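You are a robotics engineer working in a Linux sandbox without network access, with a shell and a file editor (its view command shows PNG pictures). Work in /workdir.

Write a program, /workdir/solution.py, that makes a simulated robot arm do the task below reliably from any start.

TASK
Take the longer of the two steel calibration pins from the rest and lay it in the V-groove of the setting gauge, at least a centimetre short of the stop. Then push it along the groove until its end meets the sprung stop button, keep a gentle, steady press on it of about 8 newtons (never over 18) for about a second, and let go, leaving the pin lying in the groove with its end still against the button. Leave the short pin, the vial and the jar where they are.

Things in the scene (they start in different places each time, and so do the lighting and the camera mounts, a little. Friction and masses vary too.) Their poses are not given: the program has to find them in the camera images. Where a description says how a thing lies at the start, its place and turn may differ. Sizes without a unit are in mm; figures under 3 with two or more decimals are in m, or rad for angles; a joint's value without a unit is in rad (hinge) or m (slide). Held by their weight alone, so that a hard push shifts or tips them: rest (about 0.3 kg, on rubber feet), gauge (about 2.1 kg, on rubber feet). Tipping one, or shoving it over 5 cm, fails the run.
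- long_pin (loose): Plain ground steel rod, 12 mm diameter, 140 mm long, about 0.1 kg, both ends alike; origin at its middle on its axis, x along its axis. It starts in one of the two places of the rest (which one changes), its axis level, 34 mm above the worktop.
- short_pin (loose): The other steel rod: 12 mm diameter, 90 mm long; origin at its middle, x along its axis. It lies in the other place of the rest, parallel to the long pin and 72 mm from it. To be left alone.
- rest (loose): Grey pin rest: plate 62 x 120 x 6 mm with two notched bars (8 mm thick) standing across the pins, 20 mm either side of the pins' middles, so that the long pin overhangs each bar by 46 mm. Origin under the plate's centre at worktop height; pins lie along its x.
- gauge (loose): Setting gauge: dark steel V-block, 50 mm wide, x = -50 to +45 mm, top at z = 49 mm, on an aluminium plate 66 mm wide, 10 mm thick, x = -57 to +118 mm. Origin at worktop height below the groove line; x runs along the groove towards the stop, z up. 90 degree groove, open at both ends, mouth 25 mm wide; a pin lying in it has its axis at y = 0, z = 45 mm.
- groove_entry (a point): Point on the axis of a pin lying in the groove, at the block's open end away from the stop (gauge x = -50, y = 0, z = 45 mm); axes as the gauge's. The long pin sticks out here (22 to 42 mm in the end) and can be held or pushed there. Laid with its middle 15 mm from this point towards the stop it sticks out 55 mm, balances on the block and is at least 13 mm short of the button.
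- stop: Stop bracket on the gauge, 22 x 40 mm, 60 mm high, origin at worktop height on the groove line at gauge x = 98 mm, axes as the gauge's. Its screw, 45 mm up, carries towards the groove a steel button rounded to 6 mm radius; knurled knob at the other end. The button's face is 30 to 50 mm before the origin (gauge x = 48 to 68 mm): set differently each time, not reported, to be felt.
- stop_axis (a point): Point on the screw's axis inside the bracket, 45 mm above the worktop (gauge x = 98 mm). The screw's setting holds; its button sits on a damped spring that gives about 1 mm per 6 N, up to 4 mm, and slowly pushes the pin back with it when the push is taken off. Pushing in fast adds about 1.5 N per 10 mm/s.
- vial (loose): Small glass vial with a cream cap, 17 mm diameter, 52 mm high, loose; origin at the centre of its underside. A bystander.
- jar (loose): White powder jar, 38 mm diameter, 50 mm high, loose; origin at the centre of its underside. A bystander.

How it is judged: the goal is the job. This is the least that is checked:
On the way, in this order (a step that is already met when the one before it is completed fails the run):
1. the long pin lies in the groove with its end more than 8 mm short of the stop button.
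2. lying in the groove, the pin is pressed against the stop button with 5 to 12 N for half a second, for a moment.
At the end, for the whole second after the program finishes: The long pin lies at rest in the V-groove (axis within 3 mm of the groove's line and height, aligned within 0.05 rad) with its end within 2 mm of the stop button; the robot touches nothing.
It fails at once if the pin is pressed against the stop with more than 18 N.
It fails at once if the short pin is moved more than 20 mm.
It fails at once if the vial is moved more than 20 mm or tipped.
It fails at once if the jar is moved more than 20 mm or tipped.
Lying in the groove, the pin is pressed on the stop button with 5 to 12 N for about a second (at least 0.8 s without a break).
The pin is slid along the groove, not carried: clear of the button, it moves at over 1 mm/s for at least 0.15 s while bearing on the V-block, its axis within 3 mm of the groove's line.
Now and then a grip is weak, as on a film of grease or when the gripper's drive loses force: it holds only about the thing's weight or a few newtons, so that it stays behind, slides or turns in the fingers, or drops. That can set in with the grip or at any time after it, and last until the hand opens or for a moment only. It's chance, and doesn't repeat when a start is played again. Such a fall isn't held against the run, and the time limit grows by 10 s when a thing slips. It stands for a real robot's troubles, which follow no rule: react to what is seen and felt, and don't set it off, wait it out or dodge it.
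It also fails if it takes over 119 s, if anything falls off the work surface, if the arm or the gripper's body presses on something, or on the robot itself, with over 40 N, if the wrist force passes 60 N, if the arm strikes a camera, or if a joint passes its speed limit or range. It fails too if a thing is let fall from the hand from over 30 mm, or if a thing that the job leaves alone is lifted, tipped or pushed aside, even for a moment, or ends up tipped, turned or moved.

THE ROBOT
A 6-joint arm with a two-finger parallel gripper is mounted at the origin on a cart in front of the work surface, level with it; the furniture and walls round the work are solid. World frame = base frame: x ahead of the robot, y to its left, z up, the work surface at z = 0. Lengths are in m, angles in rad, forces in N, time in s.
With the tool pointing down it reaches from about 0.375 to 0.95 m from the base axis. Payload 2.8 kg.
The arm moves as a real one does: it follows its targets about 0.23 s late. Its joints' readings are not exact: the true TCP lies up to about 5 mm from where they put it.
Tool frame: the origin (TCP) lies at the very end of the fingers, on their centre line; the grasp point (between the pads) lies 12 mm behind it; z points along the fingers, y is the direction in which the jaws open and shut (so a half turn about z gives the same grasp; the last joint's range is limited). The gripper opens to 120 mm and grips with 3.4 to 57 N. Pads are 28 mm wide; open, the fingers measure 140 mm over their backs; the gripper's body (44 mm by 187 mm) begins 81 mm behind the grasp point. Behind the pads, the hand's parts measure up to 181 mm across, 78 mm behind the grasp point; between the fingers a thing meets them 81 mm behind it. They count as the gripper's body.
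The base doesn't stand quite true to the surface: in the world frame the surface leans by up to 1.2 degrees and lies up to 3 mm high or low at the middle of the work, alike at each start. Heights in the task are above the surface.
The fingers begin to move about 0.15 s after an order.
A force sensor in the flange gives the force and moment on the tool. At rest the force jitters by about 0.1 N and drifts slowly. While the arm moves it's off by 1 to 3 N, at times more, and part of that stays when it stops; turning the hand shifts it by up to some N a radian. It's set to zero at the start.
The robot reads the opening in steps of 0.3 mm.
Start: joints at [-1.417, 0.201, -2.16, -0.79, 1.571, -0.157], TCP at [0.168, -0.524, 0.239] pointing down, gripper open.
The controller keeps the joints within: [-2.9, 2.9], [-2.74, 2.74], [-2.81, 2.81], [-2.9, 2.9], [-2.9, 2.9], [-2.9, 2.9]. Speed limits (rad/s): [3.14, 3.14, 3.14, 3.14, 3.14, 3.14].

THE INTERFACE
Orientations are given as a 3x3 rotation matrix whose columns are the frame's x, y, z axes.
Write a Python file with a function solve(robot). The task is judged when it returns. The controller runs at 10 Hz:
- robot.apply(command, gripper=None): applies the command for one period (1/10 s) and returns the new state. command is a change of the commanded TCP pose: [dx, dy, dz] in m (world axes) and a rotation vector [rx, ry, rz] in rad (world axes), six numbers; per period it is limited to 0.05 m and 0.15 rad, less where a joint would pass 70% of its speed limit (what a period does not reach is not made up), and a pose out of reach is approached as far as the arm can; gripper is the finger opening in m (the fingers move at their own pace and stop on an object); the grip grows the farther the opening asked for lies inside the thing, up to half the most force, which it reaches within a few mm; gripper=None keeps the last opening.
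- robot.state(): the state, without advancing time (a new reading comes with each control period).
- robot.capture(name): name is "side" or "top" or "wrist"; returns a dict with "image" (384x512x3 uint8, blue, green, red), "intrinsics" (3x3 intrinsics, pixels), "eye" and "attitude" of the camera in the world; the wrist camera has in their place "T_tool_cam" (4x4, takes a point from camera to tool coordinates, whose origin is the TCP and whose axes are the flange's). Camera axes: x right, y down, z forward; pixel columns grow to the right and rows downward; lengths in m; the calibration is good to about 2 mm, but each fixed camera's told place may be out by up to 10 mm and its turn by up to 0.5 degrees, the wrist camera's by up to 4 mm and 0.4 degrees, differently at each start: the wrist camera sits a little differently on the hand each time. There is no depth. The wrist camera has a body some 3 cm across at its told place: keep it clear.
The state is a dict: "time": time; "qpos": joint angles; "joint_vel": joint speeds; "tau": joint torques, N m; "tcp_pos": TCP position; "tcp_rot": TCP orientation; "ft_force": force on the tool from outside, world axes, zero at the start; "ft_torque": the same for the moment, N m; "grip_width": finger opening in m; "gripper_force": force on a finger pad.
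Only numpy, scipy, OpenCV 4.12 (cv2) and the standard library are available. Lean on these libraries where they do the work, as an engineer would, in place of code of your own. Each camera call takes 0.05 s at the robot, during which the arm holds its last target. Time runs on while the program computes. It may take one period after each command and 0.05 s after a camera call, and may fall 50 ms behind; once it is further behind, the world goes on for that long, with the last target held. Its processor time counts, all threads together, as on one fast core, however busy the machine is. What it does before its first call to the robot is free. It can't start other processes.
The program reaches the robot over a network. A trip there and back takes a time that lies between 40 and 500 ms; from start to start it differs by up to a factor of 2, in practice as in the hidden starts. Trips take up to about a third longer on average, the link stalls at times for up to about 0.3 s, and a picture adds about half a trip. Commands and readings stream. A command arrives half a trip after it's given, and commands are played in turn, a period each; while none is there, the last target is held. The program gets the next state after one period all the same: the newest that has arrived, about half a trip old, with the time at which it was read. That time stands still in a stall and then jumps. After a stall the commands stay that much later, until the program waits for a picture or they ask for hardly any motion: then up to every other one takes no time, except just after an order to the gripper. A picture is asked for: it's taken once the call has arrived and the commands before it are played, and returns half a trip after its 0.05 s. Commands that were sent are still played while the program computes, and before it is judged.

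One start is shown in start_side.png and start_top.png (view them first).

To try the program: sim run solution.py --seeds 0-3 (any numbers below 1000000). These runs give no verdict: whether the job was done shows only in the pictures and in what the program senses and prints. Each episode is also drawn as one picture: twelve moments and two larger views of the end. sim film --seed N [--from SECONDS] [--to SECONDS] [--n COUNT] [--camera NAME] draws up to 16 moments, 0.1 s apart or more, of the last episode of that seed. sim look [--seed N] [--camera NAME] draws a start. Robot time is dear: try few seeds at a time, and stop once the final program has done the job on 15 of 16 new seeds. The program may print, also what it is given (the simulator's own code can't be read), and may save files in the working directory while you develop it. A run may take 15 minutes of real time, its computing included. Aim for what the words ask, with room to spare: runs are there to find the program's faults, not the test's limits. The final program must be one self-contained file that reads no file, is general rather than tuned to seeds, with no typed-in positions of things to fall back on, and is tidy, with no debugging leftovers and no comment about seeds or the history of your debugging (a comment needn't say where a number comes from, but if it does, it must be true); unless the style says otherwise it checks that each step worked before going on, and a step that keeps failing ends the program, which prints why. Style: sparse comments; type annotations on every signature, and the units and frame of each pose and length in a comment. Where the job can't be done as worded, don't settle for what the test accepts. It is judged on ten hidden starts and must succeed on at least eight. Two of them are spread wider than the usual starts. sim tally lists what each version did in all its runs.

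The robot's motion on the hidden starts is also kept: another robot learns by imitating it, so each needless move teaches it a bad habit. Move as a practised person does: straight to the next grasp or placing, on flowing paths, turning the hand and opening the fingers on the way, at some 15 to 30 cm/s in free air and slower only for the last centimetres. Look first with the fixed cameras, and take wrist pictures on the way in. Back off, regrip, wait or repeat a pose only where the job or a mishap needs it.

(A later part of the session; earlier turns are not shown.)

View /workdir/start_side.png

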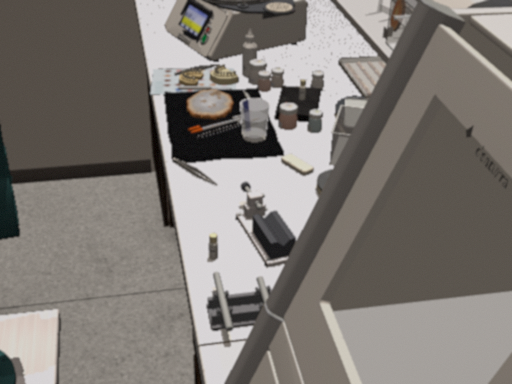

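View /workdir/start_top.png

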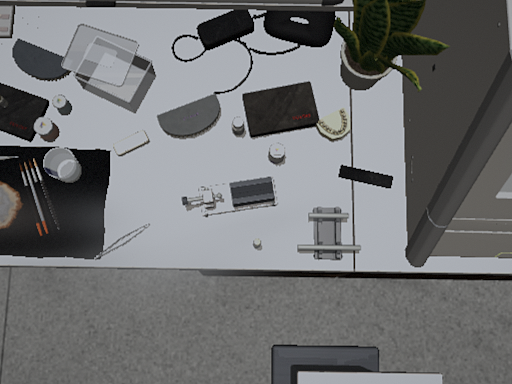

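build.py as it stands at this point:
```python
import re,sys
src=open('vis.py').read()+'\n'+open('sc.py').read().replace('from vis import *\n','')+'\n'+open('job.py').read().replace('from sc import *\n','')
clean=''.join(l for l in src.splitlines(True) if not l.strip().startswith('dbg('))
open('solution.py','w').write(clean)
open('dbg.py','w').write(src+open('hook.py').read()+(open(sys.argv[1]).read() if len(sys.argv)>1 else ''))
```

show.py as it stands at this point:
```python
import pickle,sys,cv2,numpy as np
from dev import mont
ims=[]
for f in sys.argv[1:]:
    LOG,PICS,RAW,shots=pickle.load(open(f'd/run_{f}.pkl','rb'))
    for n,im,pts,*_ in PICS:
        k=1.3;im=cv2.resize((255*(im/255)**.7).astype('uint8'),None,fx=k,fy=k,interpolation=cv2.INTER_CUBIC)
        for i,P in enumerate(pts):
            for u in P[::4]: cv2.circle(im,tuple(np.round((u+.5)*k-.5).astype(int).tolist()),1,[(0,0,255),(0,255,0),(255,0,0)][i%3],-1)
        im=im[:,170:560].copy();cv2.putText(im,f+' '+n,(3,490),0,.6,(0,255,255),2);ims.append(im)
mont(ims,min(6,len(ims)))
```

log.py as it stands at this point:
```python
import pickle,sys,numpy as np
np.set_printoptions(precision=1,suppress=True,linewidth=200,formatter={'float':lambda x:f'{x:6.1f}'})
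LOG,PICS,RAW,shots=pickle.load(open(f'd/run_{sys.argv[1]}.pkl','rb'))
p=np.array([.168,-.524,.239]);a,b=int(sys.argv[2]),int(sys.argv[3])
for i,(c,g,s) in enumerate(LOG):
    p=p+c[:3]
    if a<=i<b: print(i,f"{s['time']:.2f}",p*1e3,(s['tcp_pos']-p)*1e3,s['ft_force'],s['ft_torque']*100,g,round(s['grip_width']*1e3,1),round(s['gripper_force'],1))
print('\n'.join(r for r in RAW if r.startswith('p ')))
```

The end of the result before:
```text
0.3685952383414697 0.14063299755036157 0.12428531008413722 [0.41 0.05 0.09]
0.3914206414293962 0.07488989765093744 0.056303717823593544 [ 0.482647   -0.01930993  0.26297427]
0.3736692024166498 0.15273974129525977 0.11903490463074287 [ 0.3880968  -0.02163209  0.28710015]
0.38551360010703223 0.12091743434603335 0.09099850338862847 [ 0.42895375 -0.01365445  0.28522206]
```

```bash
cd /workdir; python - <<'E'
import numpy as np
from scipy.interpolate import BPoly
np.set_printoptions(precision=3)
for h in ([.41,.05,.09],[.66,.03,.09],[.55,.03,.09],[.5,.2,.09],[.65,.2,.09]):
    h=np.array(h);P=BPoly(np.array([(.168,-.524,.239),(0.29,-0.33,0.28), (0.40, -0.16, 0.31), (0.38, -0.02, 0.32),(.39,.10,.29),h+[0,0,.12],h])[:,None],[0,1])(np.linspace(0,1,200))
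    r=np.hypot(P[:,0],P[:,1]);d=np.hypot(np.maximum(.372+.41*(P[:,2]+.09)-P[:,0],0),np.maximum(P[:,1]+.086,0));d2=np.hypot(np.maximum(.372+.41*(P[:,2])-P[:,0],0),np.maximum(P[:,1]+.086,0))
    print(r.min(),d.min(),d2.min(),P[d.argmin()])
E
sed -i 's/via = \[(0.30, -0.33.*/via = [(0.29, -0.33, 0.28), (0.40, -0.16, 0.31), (0.38, -0.02, 0.32), (0.39, 0.10, 0.29),\n               hover.pos + 0.12 * UP]/' job.py
python build.py; sim run dbg.py --seeds 0-1
```

```text
0.38161392295174346 0.14063299755036157 0.11746434289577803 [0.41 0.05 0.09]
0.3924569324284058 0.11010892976563197 0.08661152798243492 [0.466 0.011 0.267]
0.38893716589375527 0.11599999999999999 0.10041346979741951 [0.55 0.03 0.09]
0.38457209149000915 0.148200049404508 0.11300425931359191 [ 0.388 -0.04   0.292]
0.39022952508586695 0.13205493712121677 0.09928839471815135 [ 0.411 -0.024  0.29 ]
seed 0: ran (27.47 s, 0.68 s of it while the program computed)
  peaks (forces smoothed over 0.04 s; joint_speed as a share of its limit): {'wrist_N': 6.71, 'joint_speed': 0.46}
  printed:
    [0.0/0] scene <[503.6 365.8   0. ] 74.7 0.0> <[474.5 161.2  34. ] 121.0 0.0> -1 0.06513 {'stick_out': 40.0, 'grip_depth': 10.0, 'push_depth': 10.0, 'overlap': None}
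    [5.3/44] fingers 0.9412 [-1.1  1.5 -1.2]
    [5.3/44] pair 0.5872 0.7171 <[473.9 161.7  30.7] 120.6 0.0>
    [5.3/44] pin 0.6968 <[476.7 156.9  31.2] 120.6 -0.0>
    [7.8/63] grasp [47.   0.1 10.3]
    [8.5/70] held 0.8497 [-4.  -0.  -1.5] [0.6 3.1]
    [8.5/70] lifted 0.8497
    [10.6/86] held 0.865 [-3.9 -0.3 -4.6] [0.3 0.2]
    [10.6/86] gauge 0.7621 0.8939 <[500.9 367.1  -0.4] 72.9 0.0> [4.1 6.1 2.4]
    [13.8/113] laid 0.8713 [-7.9 -0.6 -3.1] 0.7019 [ 0.4 -0.1  0.3]
    [17.7/147] touch 64.37 2.066 65.35 10.45
    [25.5/225] final 0.7341 [66.8  0.  45.1] 0.8985
    d/run_5493537.pkl
seed 1: ran (29.76 s, 0.63 s of it while the program computed)
  peaks (forces smoothed over 0.04 s; joint_speed as a share of its limit): {'wrist_N': 6.85, 'joint_speed': 0.34}
  printed:
    [0.0/0] scene <[463.6 368.6   0. ] 77.3 0.0> <[508.1  77.   34. ] 81.7 0.0> 1 0.06725 {'stick_out': 40.0, 'grip_depth': 10.0, 'push_depth': 10.0, 'overlap': None}
    [5.1/41] fingers 0.8676 [-0.5 -2.5 -0.7]
    [5.1/41] pair 0.4861 0.7945 <[520.5  59.5  30.6] 80.9 0.0>
    [5.1/41] pin 0.8586 <[520.5  59.3  30.3] 81.0 -0.0>
    [7.9/62] grasp [46.6 -0.1 10.4]
    [8.6/69] held 0.7825 [-0.1  0.5  0.3] [0.5 1.5]
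    [8.6/69] lifted 0.7825
    [11.2/89] held 0.9642 [ 0.   0.1 -3.7] [ 0.3 -2.3]
    [11.2/89] gauge 0.6538 0.8922 <[479.1 355.6   0.8] 77.6 0.0> [ 5.3 -1.9  4.5]
    [14.6/116] laid 0.7567 [-7.9 -0.6 -6.2] 0.8972 [-2.2 -0.  -0.5]
    [19.8/162] touch 68.35 2.287 69.66 -4.7
    [27.6/240] final 0.8024 [67.5  0.4 52.2] 0.8622
    d/run_5495323.pkl
seed 0 drawn, picture: /workdir/pics/film_5_0.png
seed 1 drawn, picture: /workdir/pics/film_5_1.png
2 run
```

```bash
cd /workdir; python show.py 5493537 5495323; python log.py 5493537 40 175 | cut -c1-170 | head -175; python log.py 5495323 50 120 | head -75
```

View /workdir/m.png

```text
40 5.03 [ 492.6  131.3   89.0] [ -14.5   -6.7   64.4] [  -0.4  -11.0   -0.6] [ -33.6    1.3   10.8] 0.07 70.0 0.0
41 5.13 [ 492.6  131.3   89.0] [  -9.4   -3.3   45.9] [  -2.9  -11.1   -2.0] [ -33.8    1.4   10.6] None 70.0 0.0
42 5.24 [ 492.6  131.3   89.0] [  -6.1   -1.2   29.1] [  -0.4  -11.6   -0.3] [ -32.4   -0.5    9.6] None 70.0 0.0
43 5.34 [ 492.6  131.3   89.0] [  -4.5   -0.3   17.3] [  -1.2  -10.3    0.0] [ -33.8    2.9    9.7] None 70.0 0.0
44 6.02 [ 493.4  129.8   86.2] [  -0.7    2.0    2.6] [  -0.9  -10.3   -0.0] [ -34.3    1.6    8.4] 0.027 70.0 0.0
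45 6.12 [ 495.3  126.3   78.4] [  -2.6    5.5   10.3] [  -0.9  -10.4   -0.3] [ -34.2    1.1    8.7] 0.027 70.0 0.0
46 6.22 [ 497.4  122.5   67.2] [  -4.6    9.4   21.4] [  -0.9  -10.5   -0.4] [ -34.4    1.8   10.7] 0.027 70.0 0.0
47 6.33 [ 498.8  119.9   56.8] [  -6.0   11.9   31.7] [  -1.0  -10.7    0.2] [ -33.4    1.8    9.5] 0.027 70.0 0.0
48 6.42 [ 499.6  118.3   47.7] [  -6.4   13.6   39.8] [  -1.5  -10.6   -0.1] [ -35.6    3.2    8.9] 0.027 62.2 0.0
49 6.53 [ 500.2  117.3   39.8] [  -6.1   14.3   43.8] [  -1.7  -10.9    0.2] [ -32.2    4.8   10.1] 0.027 37.1 0.0
50 6.62 [ 500.4  116.8   33.3] [  -4.8   11.6   42.9] [  -1.6  -10.4    0.6] [ -34.1    4.0    9.6] 0.027 28.2 0.0
51 6.72 [ 500.6  116.6   28.2] [  -3.4    8.2   38.6] [  -0.2  -10.7    0.5] [ -35.4    1.2   10.3] 0.027 27.2 0.0
52 6.82 [ 500.6  116.5   24.5] [  -2.3    5.8   33.6] [  -0.8  -10.9   -0.4] [ -35.0    3.3   10.5] 0.027 26.9 0.0
53 6.92 [ 500.6  116.5   22.2] [  -1.4    3.7   26.4] [  -1.8  -10.1    0.7] [ -35.0    2.6    9.4] 0.027 26.9 0.0
54 7.03 [ 500.6  116.5   21.2] [  -0.6    2.3   20.0] [  -0.8  -11.3   -0.4] [ -35.9    1.9    9.8] 0.027 26.9 0.0
55 7.12 [ 500.6  116.5   21.2] [  -0.2    1.4   13.7] [  -1.5  -10.1    1.1] [ -34.0    2.8    8.9] None 26.9 0.0
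56 7.22 [ 500.6  116.5   21.2] [   0.1    0.9    8.5] [  -0.7  -10.2   -0.2] [ -35.4    1.7    9.8] None 26.9 0.0
57 7.33 [ 500.6  116.5   21.2] [   0.2    0.6    4.6] [  -0.4  -10.8   -0.2] [ -36.5    1.3   10.2] 0.0 26.9 0.0
58 7.42 [ 500.6  116.5   21.2] [   0.2    0.5    2.1] [  -1.3  -10.6   -0.4] [ -36.4    1.9    9.6] 0.0 26.9 0.0
59 7.52 [ 500.6  116.5   21.2] [   0.3    0.4    0.8] [  -0.4  -10.6   -0.1] [ -35.8    0.8    9.5] 0.0 26.9 0.0
60 7.62 [ 500.6  116.5   21.2] [   0.3    0.4    0.2] [  -0.5  -10.2   -0.5] [ -34.2    0.5    9.8] 0.0 26.9 0.0
61 7.72 [ 500.6  116.5   21.2] [   0.4    0.4   -0.1] [  -0.6  -10.3   -0.2] [ -34.9   -0.7    8.8] 0.0 20.7 0.0
62 7.83 [ 500.6  116.5   21.2] [   0.1    0.1   -0.3] [  -2.4  -11.1    1.4] [ -51.8   42.6   17.1] 0.0 11.2 28.5
63 7.92 [ 500.6  116.5   23.9] [   0.1    0.1   -3.1] [  -2.1  -11.1    2.2] [ -52.2   38.2   16.0] None 11.2 28.5
64 8.02 [ 500.6  116.5   31.2] [   0.1    0.1  -10.5] [  -2.1  -11.5    2.5] [ -51.6   39.3   16.3] None 11.2 28.5
65 8.12 [ 500.6  116.5   43.1] [   0.1    0.1  -22.4] [  -2.2  -11.2    2.6] [ -51.3   40.8   16.6] None 11.2 28.5
66 8.22 [ 500.6  116.5   54.3] [   0.1    0.1  -33.6] [  -2.7  -11.4    2.4] [ -52.8   48.1   17.3] None 11.2 28.5
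67 8.32 [ 500.6  116.5   62.4] [   0.1    0.1  -41.6] [  -2.5  -11.2    2.4] [ -52.7   47.0   16.4] None 11.2 28.5
68 8.41 [ 500.6  116.5   67.4] [   0.2    0.3  -45.3] [  -1.5  -10.3   -2.1] [ -35.8    4.3    9.7] None 11.2 28.5
69 8.53 [ 500.6  116.5   69.2] [   3.0    0.4  -37.8] [  -1.3   -9.7   -2.7] [ -39.8   -0.1    9.4] None 11.2 28.5
70 9.12 [ 500.5  118.2   71.7] [   0.7   -1.4   -4.1] [  -1.5  -11.3   -1.5] [ -40.8    1.4   10.7] None 11.2 28.5
71 9.22 [ 499.9  126.4   75.0] [   1.0   -9.6   -6.9] [  -1.3  -11.2   -1.3] [ -39.4   -0.2   10.2] None 11.2 28.5
72 9.31 [ 498.9  140.6   77.7] [   1.9  -23.9   -9.4] [  -1.1  -11.1   -1.2] [ -39.3   -0.2   10.1] None 11.2 28.5
73 9.43 [ 497.5  160.7   79.9] [   3.2  -44.0  -11.4] [  -1.1  -10.7   -1.2] [ -40.1   -0.0    9.9] None 11.2 28.5
74 9.53 [ 495.9  184.8   81.2] [   4.8  -68.1  -11.8] [  -0.7  -10.6   -1.9] [ -39.7   -2.2   10.1] None 11.2 28.5
75 9.62 [ 494.2  209.1   81.4] [   6.1  -90.8  -10.3] [   0.5  -11.9   -1.0] [ -49.2   -4.2   10.3] None 11.2 28.5
76 9.72 [ 492.5  233.1   80.4] [   4.9 -106.4   -7.7] [  -1.1  -11.8   -2.1] [ -49.4   -3.4   10.2] None 11.2 28.5
77 9.82 [ 491.0  254.2   78.4] [   4.0 -114.2   -4.2] [  -0.9  -11.3   -1.6] [ -47.1    5.0   11.7] None 11.2 28.5
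78 9.93 [ 489.8  271.3   75.5] [   4.7 -113.0    0.9] [  -2.3  -10.4   -2.2] [ -44.0    4.4   10.3] None 11.2 28.5
79 10.02 [ 488.9  284.4   71.7] [   4.5 -106.7    5.9] [  -3.5   -9.2   -3.3] [ -42.5    8.5   10.6] None 11.2 28.5
80 10.12 [ 488.3  293.0   66.9] [   4.9  -90.4   13.6] [  -2.4   -9.2   -2.6] [ -37.9    8.9   10.4] None 11.2 28.5
81 10.22 [ 488.1  296.5   62.1] [   4.9  -73.2   19.6] [  -4.8   -9.3   -0.9] [ -37.3    6.8   10.4] None 11.2 28.5
82 10.32 [ 488.0  296.9   59.8] [   3.2  -53.2   20.1] [  -4.3  -10.9   -1.1] [ -35.5   14.3   10.7] None 11.2 28.5
83 10.42 [ 488.0  296.9   59.8] [   2.0  -35.9   17.5] [  -4.5   -9.0   -0.2] [ -34.6   13.5   11.4] None 11.2 28.5
84 10.52 [ 488.0  296.9   59.8] [   0.8  -22.2   13.9] [  -4.5   -9.7   -1.0] [ -30.8   14.6   10.9] None 11.2 28.5
85 10.62 [ 488.0  296.9   59.8] [  -0.6  -13.1    9.2] [  -4.2   -9.8   -1.0] [ -30.2   16.7    9.7] None 11.2 28.5
86 11.22 [ 486.6  298.2   57.4] [   1.3   -1.3    1.9] [  -5.1   -9.4   -1.5] [ -36.7   18.7   11.1] None 11.2 28.5
87 11.32 [ 484.6  300.0   53.3] [   3.4   -2.9    6.1] [  -5.8   -9.5   -1.7] [ -37.0   19.0   10.7] None 11.2 28.5
88 11.42 [ 483.2  301.3   49.3] [   4.9   -4.1   10.0] [  -5.6   -9.8   -1.7] [ -36.2   19.0   11.0] None 11.2 28.5
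89 11.53 [ 482.2  302.1   45.7] [   5.9   -4.8   13.6] [  -5.5   -9.6   -1.7] [ -36.2   19.0   10.6] None 11.2 28.5
90 11.62 [ 481.7  302.6   42.6] [   6.2   -4.6   16.0] [  -5.5   -9.5   -0.6] [ -37.1   19.7   10.2] None 11.2 28.5
91 11.72 [ 481.4  302.9   39.9] [   5.7   -3.8   16.7] [  -4.6   -9.8   -0.8] [ -34.7   14.7   10.1] None 11.2 28.5
92 11.82 [ 481.2  303.0   37.8] [   4.7   -2.4   15.5] [  -5.2   -9.4   -0.7] [ -35.8   15.5   10.7] None 11.2 28.5
93 11.93 [ 481.2  303.1   36.3] [   3.6   -1.3   13.6] [  -4.1   -9.5   -0.6] [ -34.6   16.9    9.3] None 11.2 28.5
94 12.02 [ 481.2  303.1   35.4] [   2.7   -0.5   11.4] [  -5.0  -10.0   -1.8] [ -37.8   17.3   10.7] None 11.2 28.5
95 12.12 [ 481.2  303.1   35.0] [   1.8    0.0    8.3] [  -4.4   -9.4   -1.0] [ -34.1   17.0   10.1] None 11.2 28.5
96 12.22 [ 481.2  303.1   35.0] [   1.2    0.3    5.5] [  -5.2   -8.7   -0.8] [ -33.3   18.2   10.3] None 11.2 28.5
97 12.32 [ 481.2  303.1   35.0] [   0.7    0.3    3.4] [  -5.0   -8.3   -1.2] [ -32.7   18.3   10.8] None 11.2 28.5
98 12.43 [ 481.2  303.1   35.0] [   0.3    0.3    1.6] [  -5.4   -8.5   -1.3] [ -34.1   18.7   10.4] None 11.2 28.5
99 12.53 [ 481.2  303.1   35.0] [   0.0    0.3    0.4] [  -4.8   -8.5   -1.1] [ -33.5   16.2   10.0] 0.018 11.2 28.5
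100 12.62 [ 481.2  303.1   35.0] [  -0.1    0.3   -0.1] [  -4.6   -8.7   -0.7] [ -33.9   16.7    9.9] 0.018 11.2 28.5
101 12.72 [ 481.2  303.1   35.0] [  -0.1    0.3   -0.4] [  -4.7   -8.5   -0.8] [ -33.1   15.4    9.9] 0.018 11.2 28.5
102 12.81 [ 480.3  300.2   35.0] [   0.7    3.2   -0.5] [  -4.3   -8.1   -0.9] [ -33.7   15.9   10.6] None 11.2 28.5
103 12.93 [ 477.9  292.3   34.9] [   3.4   11.2   -0.2] [  -4.6   -9.2   -0.1] [ -30.9   13.9    9.0] None 15.3 0.0
104 13.02 [ 474.3  280.8   34.8] [   6.9   22.7   -0.1] [  -4.2   -9.3   -0.0] [ -30.6   14.2    9.9] None 17.7 0.0
105 13.12 [ 471.6  272.1   34.7] [   9.8   31.5    0.1] [  -4.5   -8.9    0.4] [ -29.7   13.6    9.6] None 18.0 0.0
106 13.22 [ 470.0  266.8   34.6] [  11.5   36.9    0.2] [  -5.1   -9.5   -0.1] [ -31.6   17.1    9.9] None 18.0 0.0
107 13.32 [ 469.4  264.8   34.6] [  12.2   38.3    1.1] [  -4.7   -8.6    0.8] [ -20.9   15.6   11.6] None 18.0 0.0
108 13.42 [ 469.4  264.8   34.6] [   7.7   29.8   -1.9] [  -5.0   -7.7   -0.0] [ -28.5   19.1    9.5] None 18.0 0.0
109 13.52 [ 469.4  264.8   34.6] [   4.1   19.8   -3.6] [  -5.9   -7.6   -0.3] [ -30.2   17.7   10.4] None 18.0 0.0
110 13.62 [ 469.4  264.8   34.6] [   2.6   11.1   -2.5] [  -5.4   -9.5   -1.0] [ -34.4   13.4   10.4] 0.0 18.0 0.0
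111 13.72 [ 469.4  264.8   34.6] [   1.6    6.0   -1.6] [  -5.2   -8.5   -0.6] [ -31.0   14.9   10.6] None 18.0 0.0
112 13.82 [ 469.4  264.8   34.6] [   1.0    2.9   -1.0] [  -5.0   -9.2   -0.1] [ -30.0   15.7    9.5] None 18.0 0.0
113 14.42 [ 470.0  266.8   34.6] [  -0.3   -1.5   -0.5] [  -5.3   -8.1    0.3] [ -27.7   18.4    9.3] None 0.3 0.0
114 14.53 [ 470.6  268.7   34.6] [  -0.9   -3.5   -0.5] [  -5.5   -8.4    0.3] [ -28.6   16.8    9.5] None 0.3 0.0
115 14.62 [ 471.2  270.6   34.6] [  -1.5   -5.4   -0.5] [  -5.3   -8.5    0.2] [ -27.7   17.8    8.4] None 0.3 0.0
116 14.72 [ 471.7  272.3   34.6] [  -2.1   -7.1   -0.5] [  -5.3   -8.6    0.2] [ -26.6   17.7    9.5] None 0.3 0.0
117 14.82 [ 472.1  273.7   34.6] [  -2.5   -8.5   -0.5] [  -5.4   -8.5   -0.1] [ -28.1   17.2   10.3] None 0.3 0.0
118 14.93 [ 472.5  274.8   34.6] [  -2.8   -9.7   -0.5] [  -5.2   -8.6   -0.2] [ -27.9   17.7    8.7] None 0.3 0.0
119 15.03 [ 472.7  275.7   34.6] [  -2.1   -9.8   -0.1] [  -5.6   -9.3   -0.3] [ -29.5   16.3    9.6] None 0.3 0.0
120 15.12 [ 473.0  276.4   34.6] [  -1.0   -7.9    0.5] [  -5.4   -8.9    0.2] [ -28.0   17.4   10.1] None 0.3 0.0
121 15.22 [ 473.1  277.0   34.6] [  -0.6   -6.1    0.8] [  -5.0   -9.5   -0.1] [ -34.1   16.5   10.3] None 0.3 0.1
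122 15.32 [ 473.3  277.5   34.6] [  -0.2   -4.4    1.1] [  -5.3   -9.5   -0.5] [ -35.7   15.4   10.3] None 0.3 0.1
123 15.42 [ 473.4  277.8   34.6] [   0.0   -3.3    1.2] [  -5.7   -9.9   -0.2] [ -36.7   16.6   10.7] None 0.3 0.1
124 15.52 [ 473.5  278.1   34.6] [   0.3   -2.4    1.4] [  -5.8  -10.0   -0.3] [ -37.0   17.2   10.3] None 0.3 0.1
125 15.62 [ 473.6  278.4   34.6] [   0.5   -1.7    1.3] [  -4.1   -9.8    0.5] [ -35.7   14.9   10.3] None 0.3 0.1
126 15.72 [ 473.6  278.6   34.6] [   0.1   -1.4    0.4] [  -4.1   -9.3    0.2] [ -35.0   13.0    9.6] None 0.3 0.1
127 15.82 [ 473.7  278.7   34.6] [   0.0   -1.2    0.0] [  -4.7   -9.3    0.1] [ -35.1   15.2   10.1] None 0.3 0.2
128 15.92 [ 473.7  278.9   34.6] [  -0.0   -1.0   -0.2] [  -5.0   -9.1   -0.1] [ -34.9   16.1   10.6] None 0.3 0.2
129 16.02 [ 473.8  279.1   34.6] [  -0.0   -0.9   -0.4] [  -5.1   -9.0    0.1] [ -34.9   16.9    9.0] None 0.3 0.2
130 16.12 [ 473.9  279.3   34.6] [  -0.0   -0.8   -0.4] [  -5.0   -9.0    0.1] [ -35.5   16.5    9.6] None 0.3 0.2
131 16.23 [ 473.9  279.5   34.6] [  -0.1   -0.8   -0.5] [  -4.9   -9.1   -0.0] [ -34.9   16.1   10.1] None 0.3 0.2
132 16.32 [ 474.0  279.7   34.6] [  -0.1   -0.8   -0.5] [  -5.4   -9.2    0.4] [ -35.0   16.8   10.1] None 0.3 0.2
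133 16.43 [ 474.0  279.9   34.6] [  -0.1   -0.8   -0.5] [  -5.5   -9.2    0.3] [ -35.6   16.7    9.8] None 0.3 0.2
134 16.52 [ 474.1  280.1   34.6] [  -0.1   -0.8   -0.5] [  -5.2   -9.0    0.3] [ -35.3   16.8   10.3] None 0.3 0.2
135 16.62 [ 474.1  280.3   34.6] [  -0.1   -0.7   -0.5] [  -5.2   -9.1    0.0] [ -34.4   16.7   10.0] None 0.3 0.2
136 16.73 [ 474.2  280.5   34.6] [  -0.1   -0.7   -0.5] [  -5.2   -8.8   -0.2] [ -36.3   17.1    9.0] None 0.3 0.2
137 16.82 [ 474.3  280.7   34.6] [  -0.1   -0.7   -0.5] [  -5.0   -9.1    0.0] [ -35.0   17.6    9.6] None 0.3 0.2
138 16.92 [ 474.3  280.8   34.6] [  -0.1   -0.8   -0.5] [  -5.1   -9.3   -0.0] [ -36.5   16.1   10.1] None 0.3 0.2
139 17.02 [ 474.4  281.0   34.6] [  -0.1   -0.7   -0.5] [  -5.2   -9.5    0.2] [ -36.5   17.2   10.2] None 0.3 0.2
140 17.12 [ 474.4  281.2   34.6] [  -0.1   -0.7   -0.5] [  -5.1   -9.4    0.4] [ -36.9   17.9   10.4] None 0.3 0.2
141 17.23 [ 474.5  281.4   34.6] [  -0.1   -0.7   -0.5] [  -5.1   -9.6    0.1] [ -35.4   18.6    9.7] None 0.3 0.2
142 17.32 [ 474.6  281.6   34.6] [  -0.1   -0.7   -0.5] [  -5.0   -9.6   -0.0] [ -36.8   18.7   11.2] None 0.3 0.2
143 17.43 [ 474.6  281.8   34.6] [  -0.1   -0.7   -0.5] [  -5.3   -9.8   -0.0] [ -38.1   19.5   10.2] None 0.3 0.2
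144 17.52 [ 474.7  282.0   34.6] [  -0.1   -0.8   -0.5] [  -5.6  -10.2    0.2] [ -44.9   24.6   11.4] None 0.3 0.4
145 17.62 [ 474.7  282.2   34.6] [  -0.1   -0.9   -0.5] [  -5.8  -10.7    0.1] [ -52.7   27.8   11.1] None 0.3 0.6
146 17.73 [ 474.8  282.4   34.6] [  -0.1   -1.0   -0.6] [  -6.5  -11.1    0.4] [ -64.2   33.6   11.4] None 0.3 0.9
147 17.82 [ 474.8  282.4   34.6] [  -0.1   -0.9   -0.6] [  -6.3  -11.7    1.0] [ -73.2   39.6   12.1] None 0.3 1.2
148 17.92 [ 474.8  282.4   34.6] [  -0.0   -0.8   -0.6] [  -6.7  -11.9    1.3] [ -82.6   43.1   11.7] None 0.3 1.5
149 18.02 [ 474.8  282.4   34.6] [  -0.0   -0.7   -0.6] [  -7.2  -12.6    1.4] [ -94.8   48.9   11.8] None 0.3 1.8
150 18.12 [ 474.8  282.5   34.6] [   0.0   -0.6   -0.6] [  -7.1  -13.1    2.2] [-107.6   55.6   11.5] None 0.3 2.2
151 18.23 [ 474.8  282.5   34.6] [   0.1   -0.5   -0.6] [  -7.4  -14.1    2.3] [-117.4   60.1   12.0] None 0.3 2.5
152 18.32 [ 474.8  282.5   34.6] [   0.1   -0.4   -0.7] [  -7.4  -14.4    2.4] [-124.0   62.6   11.2] None 0.3 2.6
153 18.43 [ 474.8  282.5   34.6] [   0.1   -0.4   -0.7] [  -7.5  -14.3    2.8] [-127.1   63.5   12.5] None 0.3 2.7
154 18.52 [ 474.8  282.5   34.6] [   0.1   -0.4   -0.7] [  -7.6  -14.6    2.9] [-128.1   65.7   12.4] None 0.3 2.7
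155 18.62 [ 474.8  282.5   34.6] [   0.1   -0.4   -0.7] [  -7.7  -14.5    2.4] [-128.6   66.3   13.6] None 0.3 2.8
156 18.73 [ 474.8  282.5   34.6] [   0.1   -0.4   -0.7] [  -7.8  -14.5    2.8] [-130.7   67.6   13.5] None 0.3 2.8
157 18.82 [ 474.8  282.5   34.6] [   0.1   -0.4   -0.7] [  -7.4  -14.6    2.6] [-128.3   64.7   12.2] None 0.3 2.8
158 18.93 [ 474.8  282.5   34.6] [   0.1   -0.4   -0.7] [  -7.6  -14.6    2.7] [-130.5   65.0   12.9] None 0.3 2.8
159 19.02 [ 474.9  282.6   34.6] [   0.1   -0.4   -0.7] [  -7.5  -14.8    2.7] [-130.5   65.6   12.6] None 0.3 2.8
160 19.12 [ 474.8  282.5   34.6] [   0.1   -0.4   -0.7] [  -7.4  -14.6    2.9] [-131.2   65.6   13.5] None 0.3 2.8
161 19.23 [ 474.9  282.6   34.6] [   0.1   -0.4   -0.7] [  -7.4  -14.7    2.9] [-130.5   64.8   12.8] None 0.3 2.8
162 19.32 [ 474.9  282.6   34.6] [   0.1   -0.4   -0.7] [  -7.5  -14.4    2.6] [-131.0   66.3   12.9] None 0.3 2.8
163 19.42 [ 474.9  282.6   34.6] [   0.1   -0.4   -0.7] [  -7.6  -14.8    3.0] [-131.8   66.1   12.9] None 0.3 2.8
164 19.52 [ 474.9  282.6   34.6] [   0.1   -0.4   -0.7] [  -7.6  -14.6    2.9] [-132.3   66.8   12.0] None 0.3 2.8
165 19.62 [ 474.9  282.6   34.6] [   0.1   -0.4   -0.7] [  -7.4  -14.6    2.6] [-132.7   66.8   11.8] None 0.3 2.9
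166 19.72 [ 474.9  282.6   34.6] [   0.1   -0.4   -0.7] [  -7.6  -14.6    3.0] [-132.5   67.0   12.8] None 0.3 2.9
167 19.82 [ 474.9  282.6   34.6] [   0.1   -0.4   -0.7] [  -7.6  -14.8    3.0] [-133.0   67.3   12.6] None 0.3 2.9
168 19.93 [ 474.9  282.6   34.6] [   0.1   -0.4   -0.7] [  -7.4  -14.7    2.8] [-132.7   67.1   12.9] None 0.3 2.9
169 20.02 [ 474.9  282.6   34.6] [   0.1   -0.4   -0.7] [  -7.7  -14.6    2.9] [-131.8   67.1   12.2] None 0.3 2.9
170 20.12 [ 474.9  282.6   34.6] [   0.1   -0.4   -0.7] [  -7.7  -14.7    2.9] [-132.7   67.9   12.4] None 0.3 2.9
171 20.22 [ 474.9  282.6   34.6] [   0.1   -0.4   -0.7] [  -7.6  -14.7    2.9] [-132.2   67.1   12.4] None 0.3 2.9
172 20.32 [ 474.9  282.6   34.6] [   0.1   -0.4   -0.7] [  -7.4  -14.6    2.8] [-133.1   65.6   12.6] None 0.3 2.9
173 20.43 [ 474.9  282.6   34.6] [   0.1   -0.4   -0.7] [  -7.5  -14.9    2.5] [-133.3   66.7   11.8] None 0.3 2.9
174 20.52 [ 474.8  282.5   34.6] [   0.1   -0.4   -0.7] [  -7.6  -14.7    2.9] [-132.0   67.7   11.4] None 0.3 2.9
p 17.82 64.37 2.1 65.36
p 17.92 64.49 2.6 65.37
p 18.02 64.61 2.9 65.41
p 18.12 64.74 3.7 65.43
p 18.23 64.89 4.2 65.47
p 18.32 65.02 5.2 65.47
p 18.43 65.09 5.5 65.49
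p 18.52 65.11 5.5 65.5
p 18.62 65.13 5.7 65.51
p 18.73 65.14 5.7 65.51
p 18.82 65.14 5.6 65.52
p 18.93 65.16 5.7 65.53
p 19.02 65.17 5.8 65.53
p 19.12 65.16 5.9 65.52
p 19.23 65.16 5.6 65.53
p 19.32 65.17 5.8 65.54
p 19.42 65.17 5.6 65.55
p 19.52 65.17 5.9 65.54
p 19.62 65.17 5.8 65.54
p 19.72 65.17 5.7 65.55
p 19.82 65.18 5.8 65.55
p 19.93 65.18 5.9 65.54
p 20.02 65.17 5.8 65.54
p 20.12 65.17 5.8 65.54
p 20.22 65.17 5.9 65.54
p 20.32 65.18 5.8 65.54
p 20.43 65.18 5.7 65.55
p 20.52 65.17 6 65.53
p 20.62 65.17 5.9 65.53
p 20.73 65.17 5.7 65.54
p 20.82 65.17 5.7 65.55
p 20.93 65.17 5.7 65.55
p 21.02 65.17 5.7 65.55
p 21.12 65.17 5.6 65.56
p 21.21 65.16 5.6 65.56
p 21.32 65.18 5.8 65.55
p 21.43 65.17 5.9 65.54
p 21.52 65.17 5.6 65.55
p 21.62 65.17 5.5 65.57
p 21.73 65.17 5.7 65.56
50 6.82 [ 513.1   12.9   23.4] [  -3.2   10.6   37.9] [  -2.6    7.3   -1.2] [   2.9    0.9    9.3] 0.027 26.9 0.0
51 6.92 [ 513.1   12.9   21.2] [  -1.9    6.9   31.5] [  -3.6    7.2   -0.1] [   4.8   -1.4    7.1] 0.027 26.9 0.0
52 7.02 [ 513.1   12.9   20.3] [  -1.1    4.3   24.6] [  -2.4    6.1    0.3] [   3.8   -0.8    8.2] 0.027 26.9 0.0
53 7.12 [ 513.1   12.9   20.3] [  -0.5    2.6   17.7] [  -3.7    7.8    1.0] [   3.7    0.6   10.2] None 26.9 0.0
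54 7.22 [ 513.1   12.9   20.3] [  -0.1    1.6   11.9] [  -2.5    6.9    0.1] [   4.7    0.1    9.1] None 26.9 0.0
55 7.32 [ 513.1   12.9   20.3] [   0.1    1.0    7.2] [  -3.1    6.1    0.8] [   4.6    0.3    9.7] 0.0 26.9 0.0
56 7.42 [ 513.1   12.9   20.3] [   0.2    0.7    3.8] [  -3.0    6.3    0.3] [   3.8   -0.2    8.2] 0.0 26.9 0.0
57 7.52 [ 513.1   12.9   20.3] [   0.2    0.5    1.6] [  -3.3    6.8    0.8] [   5.9    0.2   10.5] 0.0 26.9 0.0
58 7.62 [ 513.1   12.9   20.3] [   0.3    0.5    0.5] [  -3.1    7.0    0.1] [   4.3    1.1    8.7] 0.0 26.9 0.0
59 7.72 [ 513.1   12.9   20.3] [   0.3    0.4    0.1] [  -2.4    6.7    0.9] [   3.7   -0.0    8.1] 0.0 26.9 0.0
60 7.82 [ 513.1   12.9   20.3] [   0.3    0.4   -0.2] [  -2.5    6.6    1.2] [   4.5   -1.1    9.6] 0.0 19.0 0.0
61 7.92 [ 513.1   12.9   20.3] [  -0.0    0.5   -0.4] [  -5.3    6.5    2.6] [  11.4   58.2   16.7] 0.0 11.6 28.4
62 8.02 [ 513.1   12.9   23.0] [  -0.1    0.5   -3.2] [  -4.7    6.4    3.3] [  11.4   49.6   14.0] None 11.6 28.4
63 8.12 [ 513.1   12.9   30.3] [  -0.1    0.5  -10.6] [  -5.0    6.3    3.6] [  12.2   51.3   15.4] None 11.6 28.4
64 8.22 [ 513.1   12.9   42.2] [  -0.1    0.5  -22.5] [  -4.8    6.6    3.4] [  12.9   52.2   16.3] None 11.6 28.4
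65 8.32 [ 513.1   12.9   53.4] [  -0.1    0.5  -33.7] [  -5.4    6.4    3.3] [  13.5   58.5   17.5] None 11.6 28.4
66 8.42 [ 513.1   12.9   61.5] [  -0.0    0.4  -41.7] [  -5.2    6.4    3.5] [  13.0   60.2   16.4] None 11.6 28.4
67 8.52 [ 513.1   12.9   66.5] [  -0.0    0.5  -46.7] [  -5.4    6.5    3.5] [  14.0   59.3   16.9] None 11.6 28.4
68 8.62 [ 513.1   12.9   68.3] [   0.7    0.2  -45.8] [  -2.6    7.6   -2.6] [   0.2    2.1    9.2] None 11.2 28.4
69 9.35 [ 512.7   14.9   70.5] [   0.8   -1.7   -3.5] [  -2.8    6.9   -1.1] [  -3.0    1.0    9.6] None 11.2 28.4
70 9.46 [ 511.2   23.1   73.1] [   2.2   -9.9   -5.8] [  -2.5    6.8   -1.7] [  -3.3    2.0    7.6] None 11.2 28.4
71 9.54 [ 508.6   37.1   75.4] [   4.8  -23.8   -7.9] [  -2.4    7.0   -1.3] [  -2.8    1.7    9.0] None 11.2 28.4
72 9.65 [ 504.9   56.6   77.5] [   8.5  -43.4   -9.8] [  -2.4    6.8   -1.1] [  -1.4    0.7    8.5] None 11.2 28.4
73 9.75 [ 500.4   80.2   79.0] [  12.8  -66.9  -11.3] [  -2.5    6.9   -0.7] [  -1.7    0.3    9.2] None 11.2 28.4
74 9.85 [ 495.9  103.9   80.0] [  17.1  -90.6  -11.3] [  -2.9    6.5   -1.0] [  -2.7    1.0    9.6] None 11.2 28.4
75 9.95 [ 491.4  127.7   80.4] [  21.1 -112.2   -9.9] [  -2.5    5.3   -1.9] [ -12.2    0.8    8.4] None 11.2 28.4
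76 10.05 [ 486.9  151.4   80.4] [  24.0 -126.5   -7.7] [  -0.6    6.1    0.1] [ -10.0    0.4    7.1] None 11.2 28.4
77 10.15 [ 482.4  175.2   80.0] [  26.1 -135.2   -5.1] [  -2.0    5.7    0.6] [  -5.8    0.5    7.9] None 11.2 28.4
78 10.25 [ 477.9  198.9   79.0] [  27.3 -140.2   -2.2] [  -2.0    6.1    0.0] [  -4.2    0.7    9.7] None 11.2 28.4
79 10.34 [ 473.5  222.4   77.4] [  28.3 -144.1    0.8] [  -1.0    4.8   -0.6] [  -3.3    1.5    7.9] None 11.2 28.4
80 10.45 [ 469.6  242.9   75.1] [  27.7 -140.1    4.1] [  -2.1    6.5    1.3] [  -1.4   -1.2    8.0] None 11.2 28.4
81 10.55 [ 466.4  259.6   72.4] [  24.7 -133.7    6.5] [  -2.3    4.9   -1.9] [  -2.6    0.3    8.4] None 11.2 28.4
82 10.65 [ 464.0  272.5   69.1] [  19.8 -123.5    8.9] [  -2.6    6.1   -2.3] [  -2.6    8.6   10.3] None 11.2 28.4
83 10.75 [ 462.3  281.2   65.2] [  18.2 -109.2   14.3] [  -2.6    7.1   -2.0] [   0.1    1.9    8.8] None 11.2 28.4
84 10.85 [ 461.5  285.4   61.1] [  16.0  -91.4   19.6] [  -3.6    8.3    0.6] [   0.9   -0.7    8.4] None 11.2 28.4
85 10.95 [ 461.4  285.9   58.9] [  11.9  -70.5   20.4] [  -1.9    7.9    0.7] [   0.3    4.1    9.7] None 11.2 28.4
86 11.06 [ 461.4  285.9   58.9] [   7.8  -49.4   18.2] [  -4.3    7.0   -0.0] [   1.7    2.6    8.1] None 11.2 28.4
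87 11.15 [ 461.4  285.9   58.9] [   4.7  -34.1   15.8] [  -1.7    6.5   -1.4] [   2.9    2.9    8.4] None 11.2 28.4
88 11.25 [ 461.4  285.9   58.9] [   2.2  -20.7   12.4] [  -1.9    7.2   -0.3] [   2.2    3.0    9.0] None 11.2 28.4
89 11.98 [ 462.2  287.1   56.6] [  -0.7   -1.1    1.8] [  -2.2    5.8   -1.4] [  -1.8    3.1    8.6] None 11.2 28.4
90 12.09 [ 463.3  288.5   52.6] [  -1.7   -2.4    5.8] [  -2.2    5.9   -1.2] [  -2.3    2.5    8.7] None 11.2 28.4
91 12.18 [ 464.0  289.4   48.9] [  -2.4   -3.2    9.5] [  -2.5    6.2   -1.2] [  -0.2    3.3    9.2] None 11.2 28.4
92 12.30 [ 464.4  290.0   45.6] [  -2.8   -3.7   12.7] [  -2.4    6.4   -1.0] [  -2.5    1.6    7.5] None 11.2 28.4
93 12.39 [ 464.6  290.3   42.8] [  -2.9   -3.9   15.5] [  -2.2    5.8   -1.1] [  -2.5    2.6    9.3] None 11.2 28.4
94 12.49 [ 464.7  290.5   40.5] [  -2.6   -3.6   17.0] [  -2.8    6.4   -0.0] [  -2.0    2.4    9.0] None 11.2 28.4
95 12.59 [ 464.8  290.5   38.6] [  -2.0   -2.7   16.6] [  -2.1    7.6   -0.3] [  -0.6    1.1    9.1] None 11.2 28.4
96 12.69 [ 464.8  290.6   37.3] [  -1.4   -1.8   14.7] [  -3.0    7.0    0.1] [  -0.6    0.8    9.1] None 11.2 28.4
97 12.79 [ 464.8  290.6   36.4] [  -0.9   -1.1   12.2] [  -3.1    6.4   -0.7] [  -1.0    2.8    9.0] None 11.2 28.4
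98 12.89 [ 464.8  290.6   36.1] [  -0.5   -0.5    9.5] [  -1.7    6.6   -1.0] [  -1.7    1.3    7.9] None 11.2 28.4
99 12.99 [ 464.8  290.6   36.1] [  -0.2   -0.1    6.7] [  -1.7    5.9   -0.6] [  -2.5    1.0    7.6] None 11.2 28.4
100 13.09 [ 464.8  290.6   36.1] [  -0.0    0.2    4.4] [  -2.2    7.5   -1.0] [  -0.8    1.0    8.9] None 11.2 28.4
101 13.19 [ 464.8  290.6   36.1] [   0.1    0.3    2.6] [  -2.9    6.6   -0.8] [  -0.2    2.0   10.6] None 11.2 28.4
102 13.29 [ 464.8  290.6   36.1] [   0.1    0.4    1.2] [  -2.2    7.2   -0.5] [  -0.7    1.5    9.0] 0.018 11.2 28.4
103 13.40 [ 464.8  290.6   36.1] [   0.2    0.4    0.3] [  -2.2    6.5   -0.4] [  -0.5    0.9    8.6] 0.018 11.2 28.4
104 13.49 [ 464.8  290.6   36.1] [   0.2    0.4   -0.1] [  -2.2    6.9   -0.4] [   0.8    0.8    9.0] 0.018 11.2 28.4
105 13.59 [ 464.1  287.6   36.1] [   0.9    3.4   -0.2] [  -1.9    6.6   -0.2] [  -0.1    1.4    9.3] None 11.2 28.4
106 13.69 [ 462.3  279.4   36.0] [   2.7   11.6   -0.3] [  -2.0    6.9   -0.5] [  -1.5    1.3    8.4] None 11.2 28.4
107 13.79 [ 459.7  267.6   35.9] [   5.6   23.6    0.1] [  -1.6    6.8    0.1] [   2.9   -1.6    9.9] None 15.6 0.0
108 13.88 [ 457.8  258.6   35.9] [   7.6   32.6    0.1] [  -1.9    6.6    0.1] [   4.0    0.9    8.7] None 17.7 0.0
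109 13.99 [ 456.6  253.1   35.8] [   8.9   38.2    0.3] [  -1.7    6.9    0.3] [   4.5   -0.5    8.6] None 18.0 0.0
110 14.09 [ 456.1  251.1   35.8] [   9.6   40.3    0.5] [  -2.4    7.0    0.3] [   3.3    2.7    9.7] None 18.0 0.0
111 14.19 [ 456.1  251.1   35.8] [   9.9   38.8    1.3] [  -0.6    7.3    2.4] [  11.9   -3.3    7.3] None 18.0 0.0
112 14.29 [ 456.1  251.1   35.8] [   5.9   29.4   -1.3] [  -3.0    7.6    0.9] [   4.7    2.5   10.5] None 18.0 0.0
113 14.39 [ 456.1  251.1   35.8] [   3.1   19.2   -3.0] [  -2.6    6.3    0.7] [   2.1    0.2    9.6] 0.0 18.0 0.0
114 14.49 [ 456.1  251.1   35.8] [   1.4   10.9   -2.8] [  -2.6    7.5   -0.1] [   1.8   -0.5    8.8] None 18.0 0.0
115 14.58 [ 456.1  251.1   35.8] [   1.0    5.9   -1.9] [  -2.6    7.4   -0.0] [   2.5    0.4    8.4] None 18.0 0.0
116 15.32 [ 456.5  253.0   35.8] [  -0.2   -1.5   -0.5] [  -2.3    6.9   -0.0] [   3.7    1.3   10.3] None 0.3 0.0
117 15.43 [ 457.0  255.0   35.8] [  -0.6   -3.5   -0.5] [  -2.1    6.8    0.1] [   4.2    0.7    8.5] None 0.3 0.0
118 15.53 [ 457.4  256.9   35.8] [  -1.1   -5.5   -0.5] [  -2.4    6.9   -0.1] [   4.0    0.1    8.4] None 0.3 0.0
119 15.62 [ 457.8  258.9   35.8] [  -1.5   -7.4   -0.5] [  -2.3    6.9   -0.0] [   4.2   -0.6    9.8] None 0.3 0.0
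p 19.93 68.35 2.3 69.3
p 20.02 68.48 3 69.31
p 20.12 68.62 3.5 69.34
p 20.22 68.76 4.2 69.36
p 20.32 68.88 4.6 69.39
```

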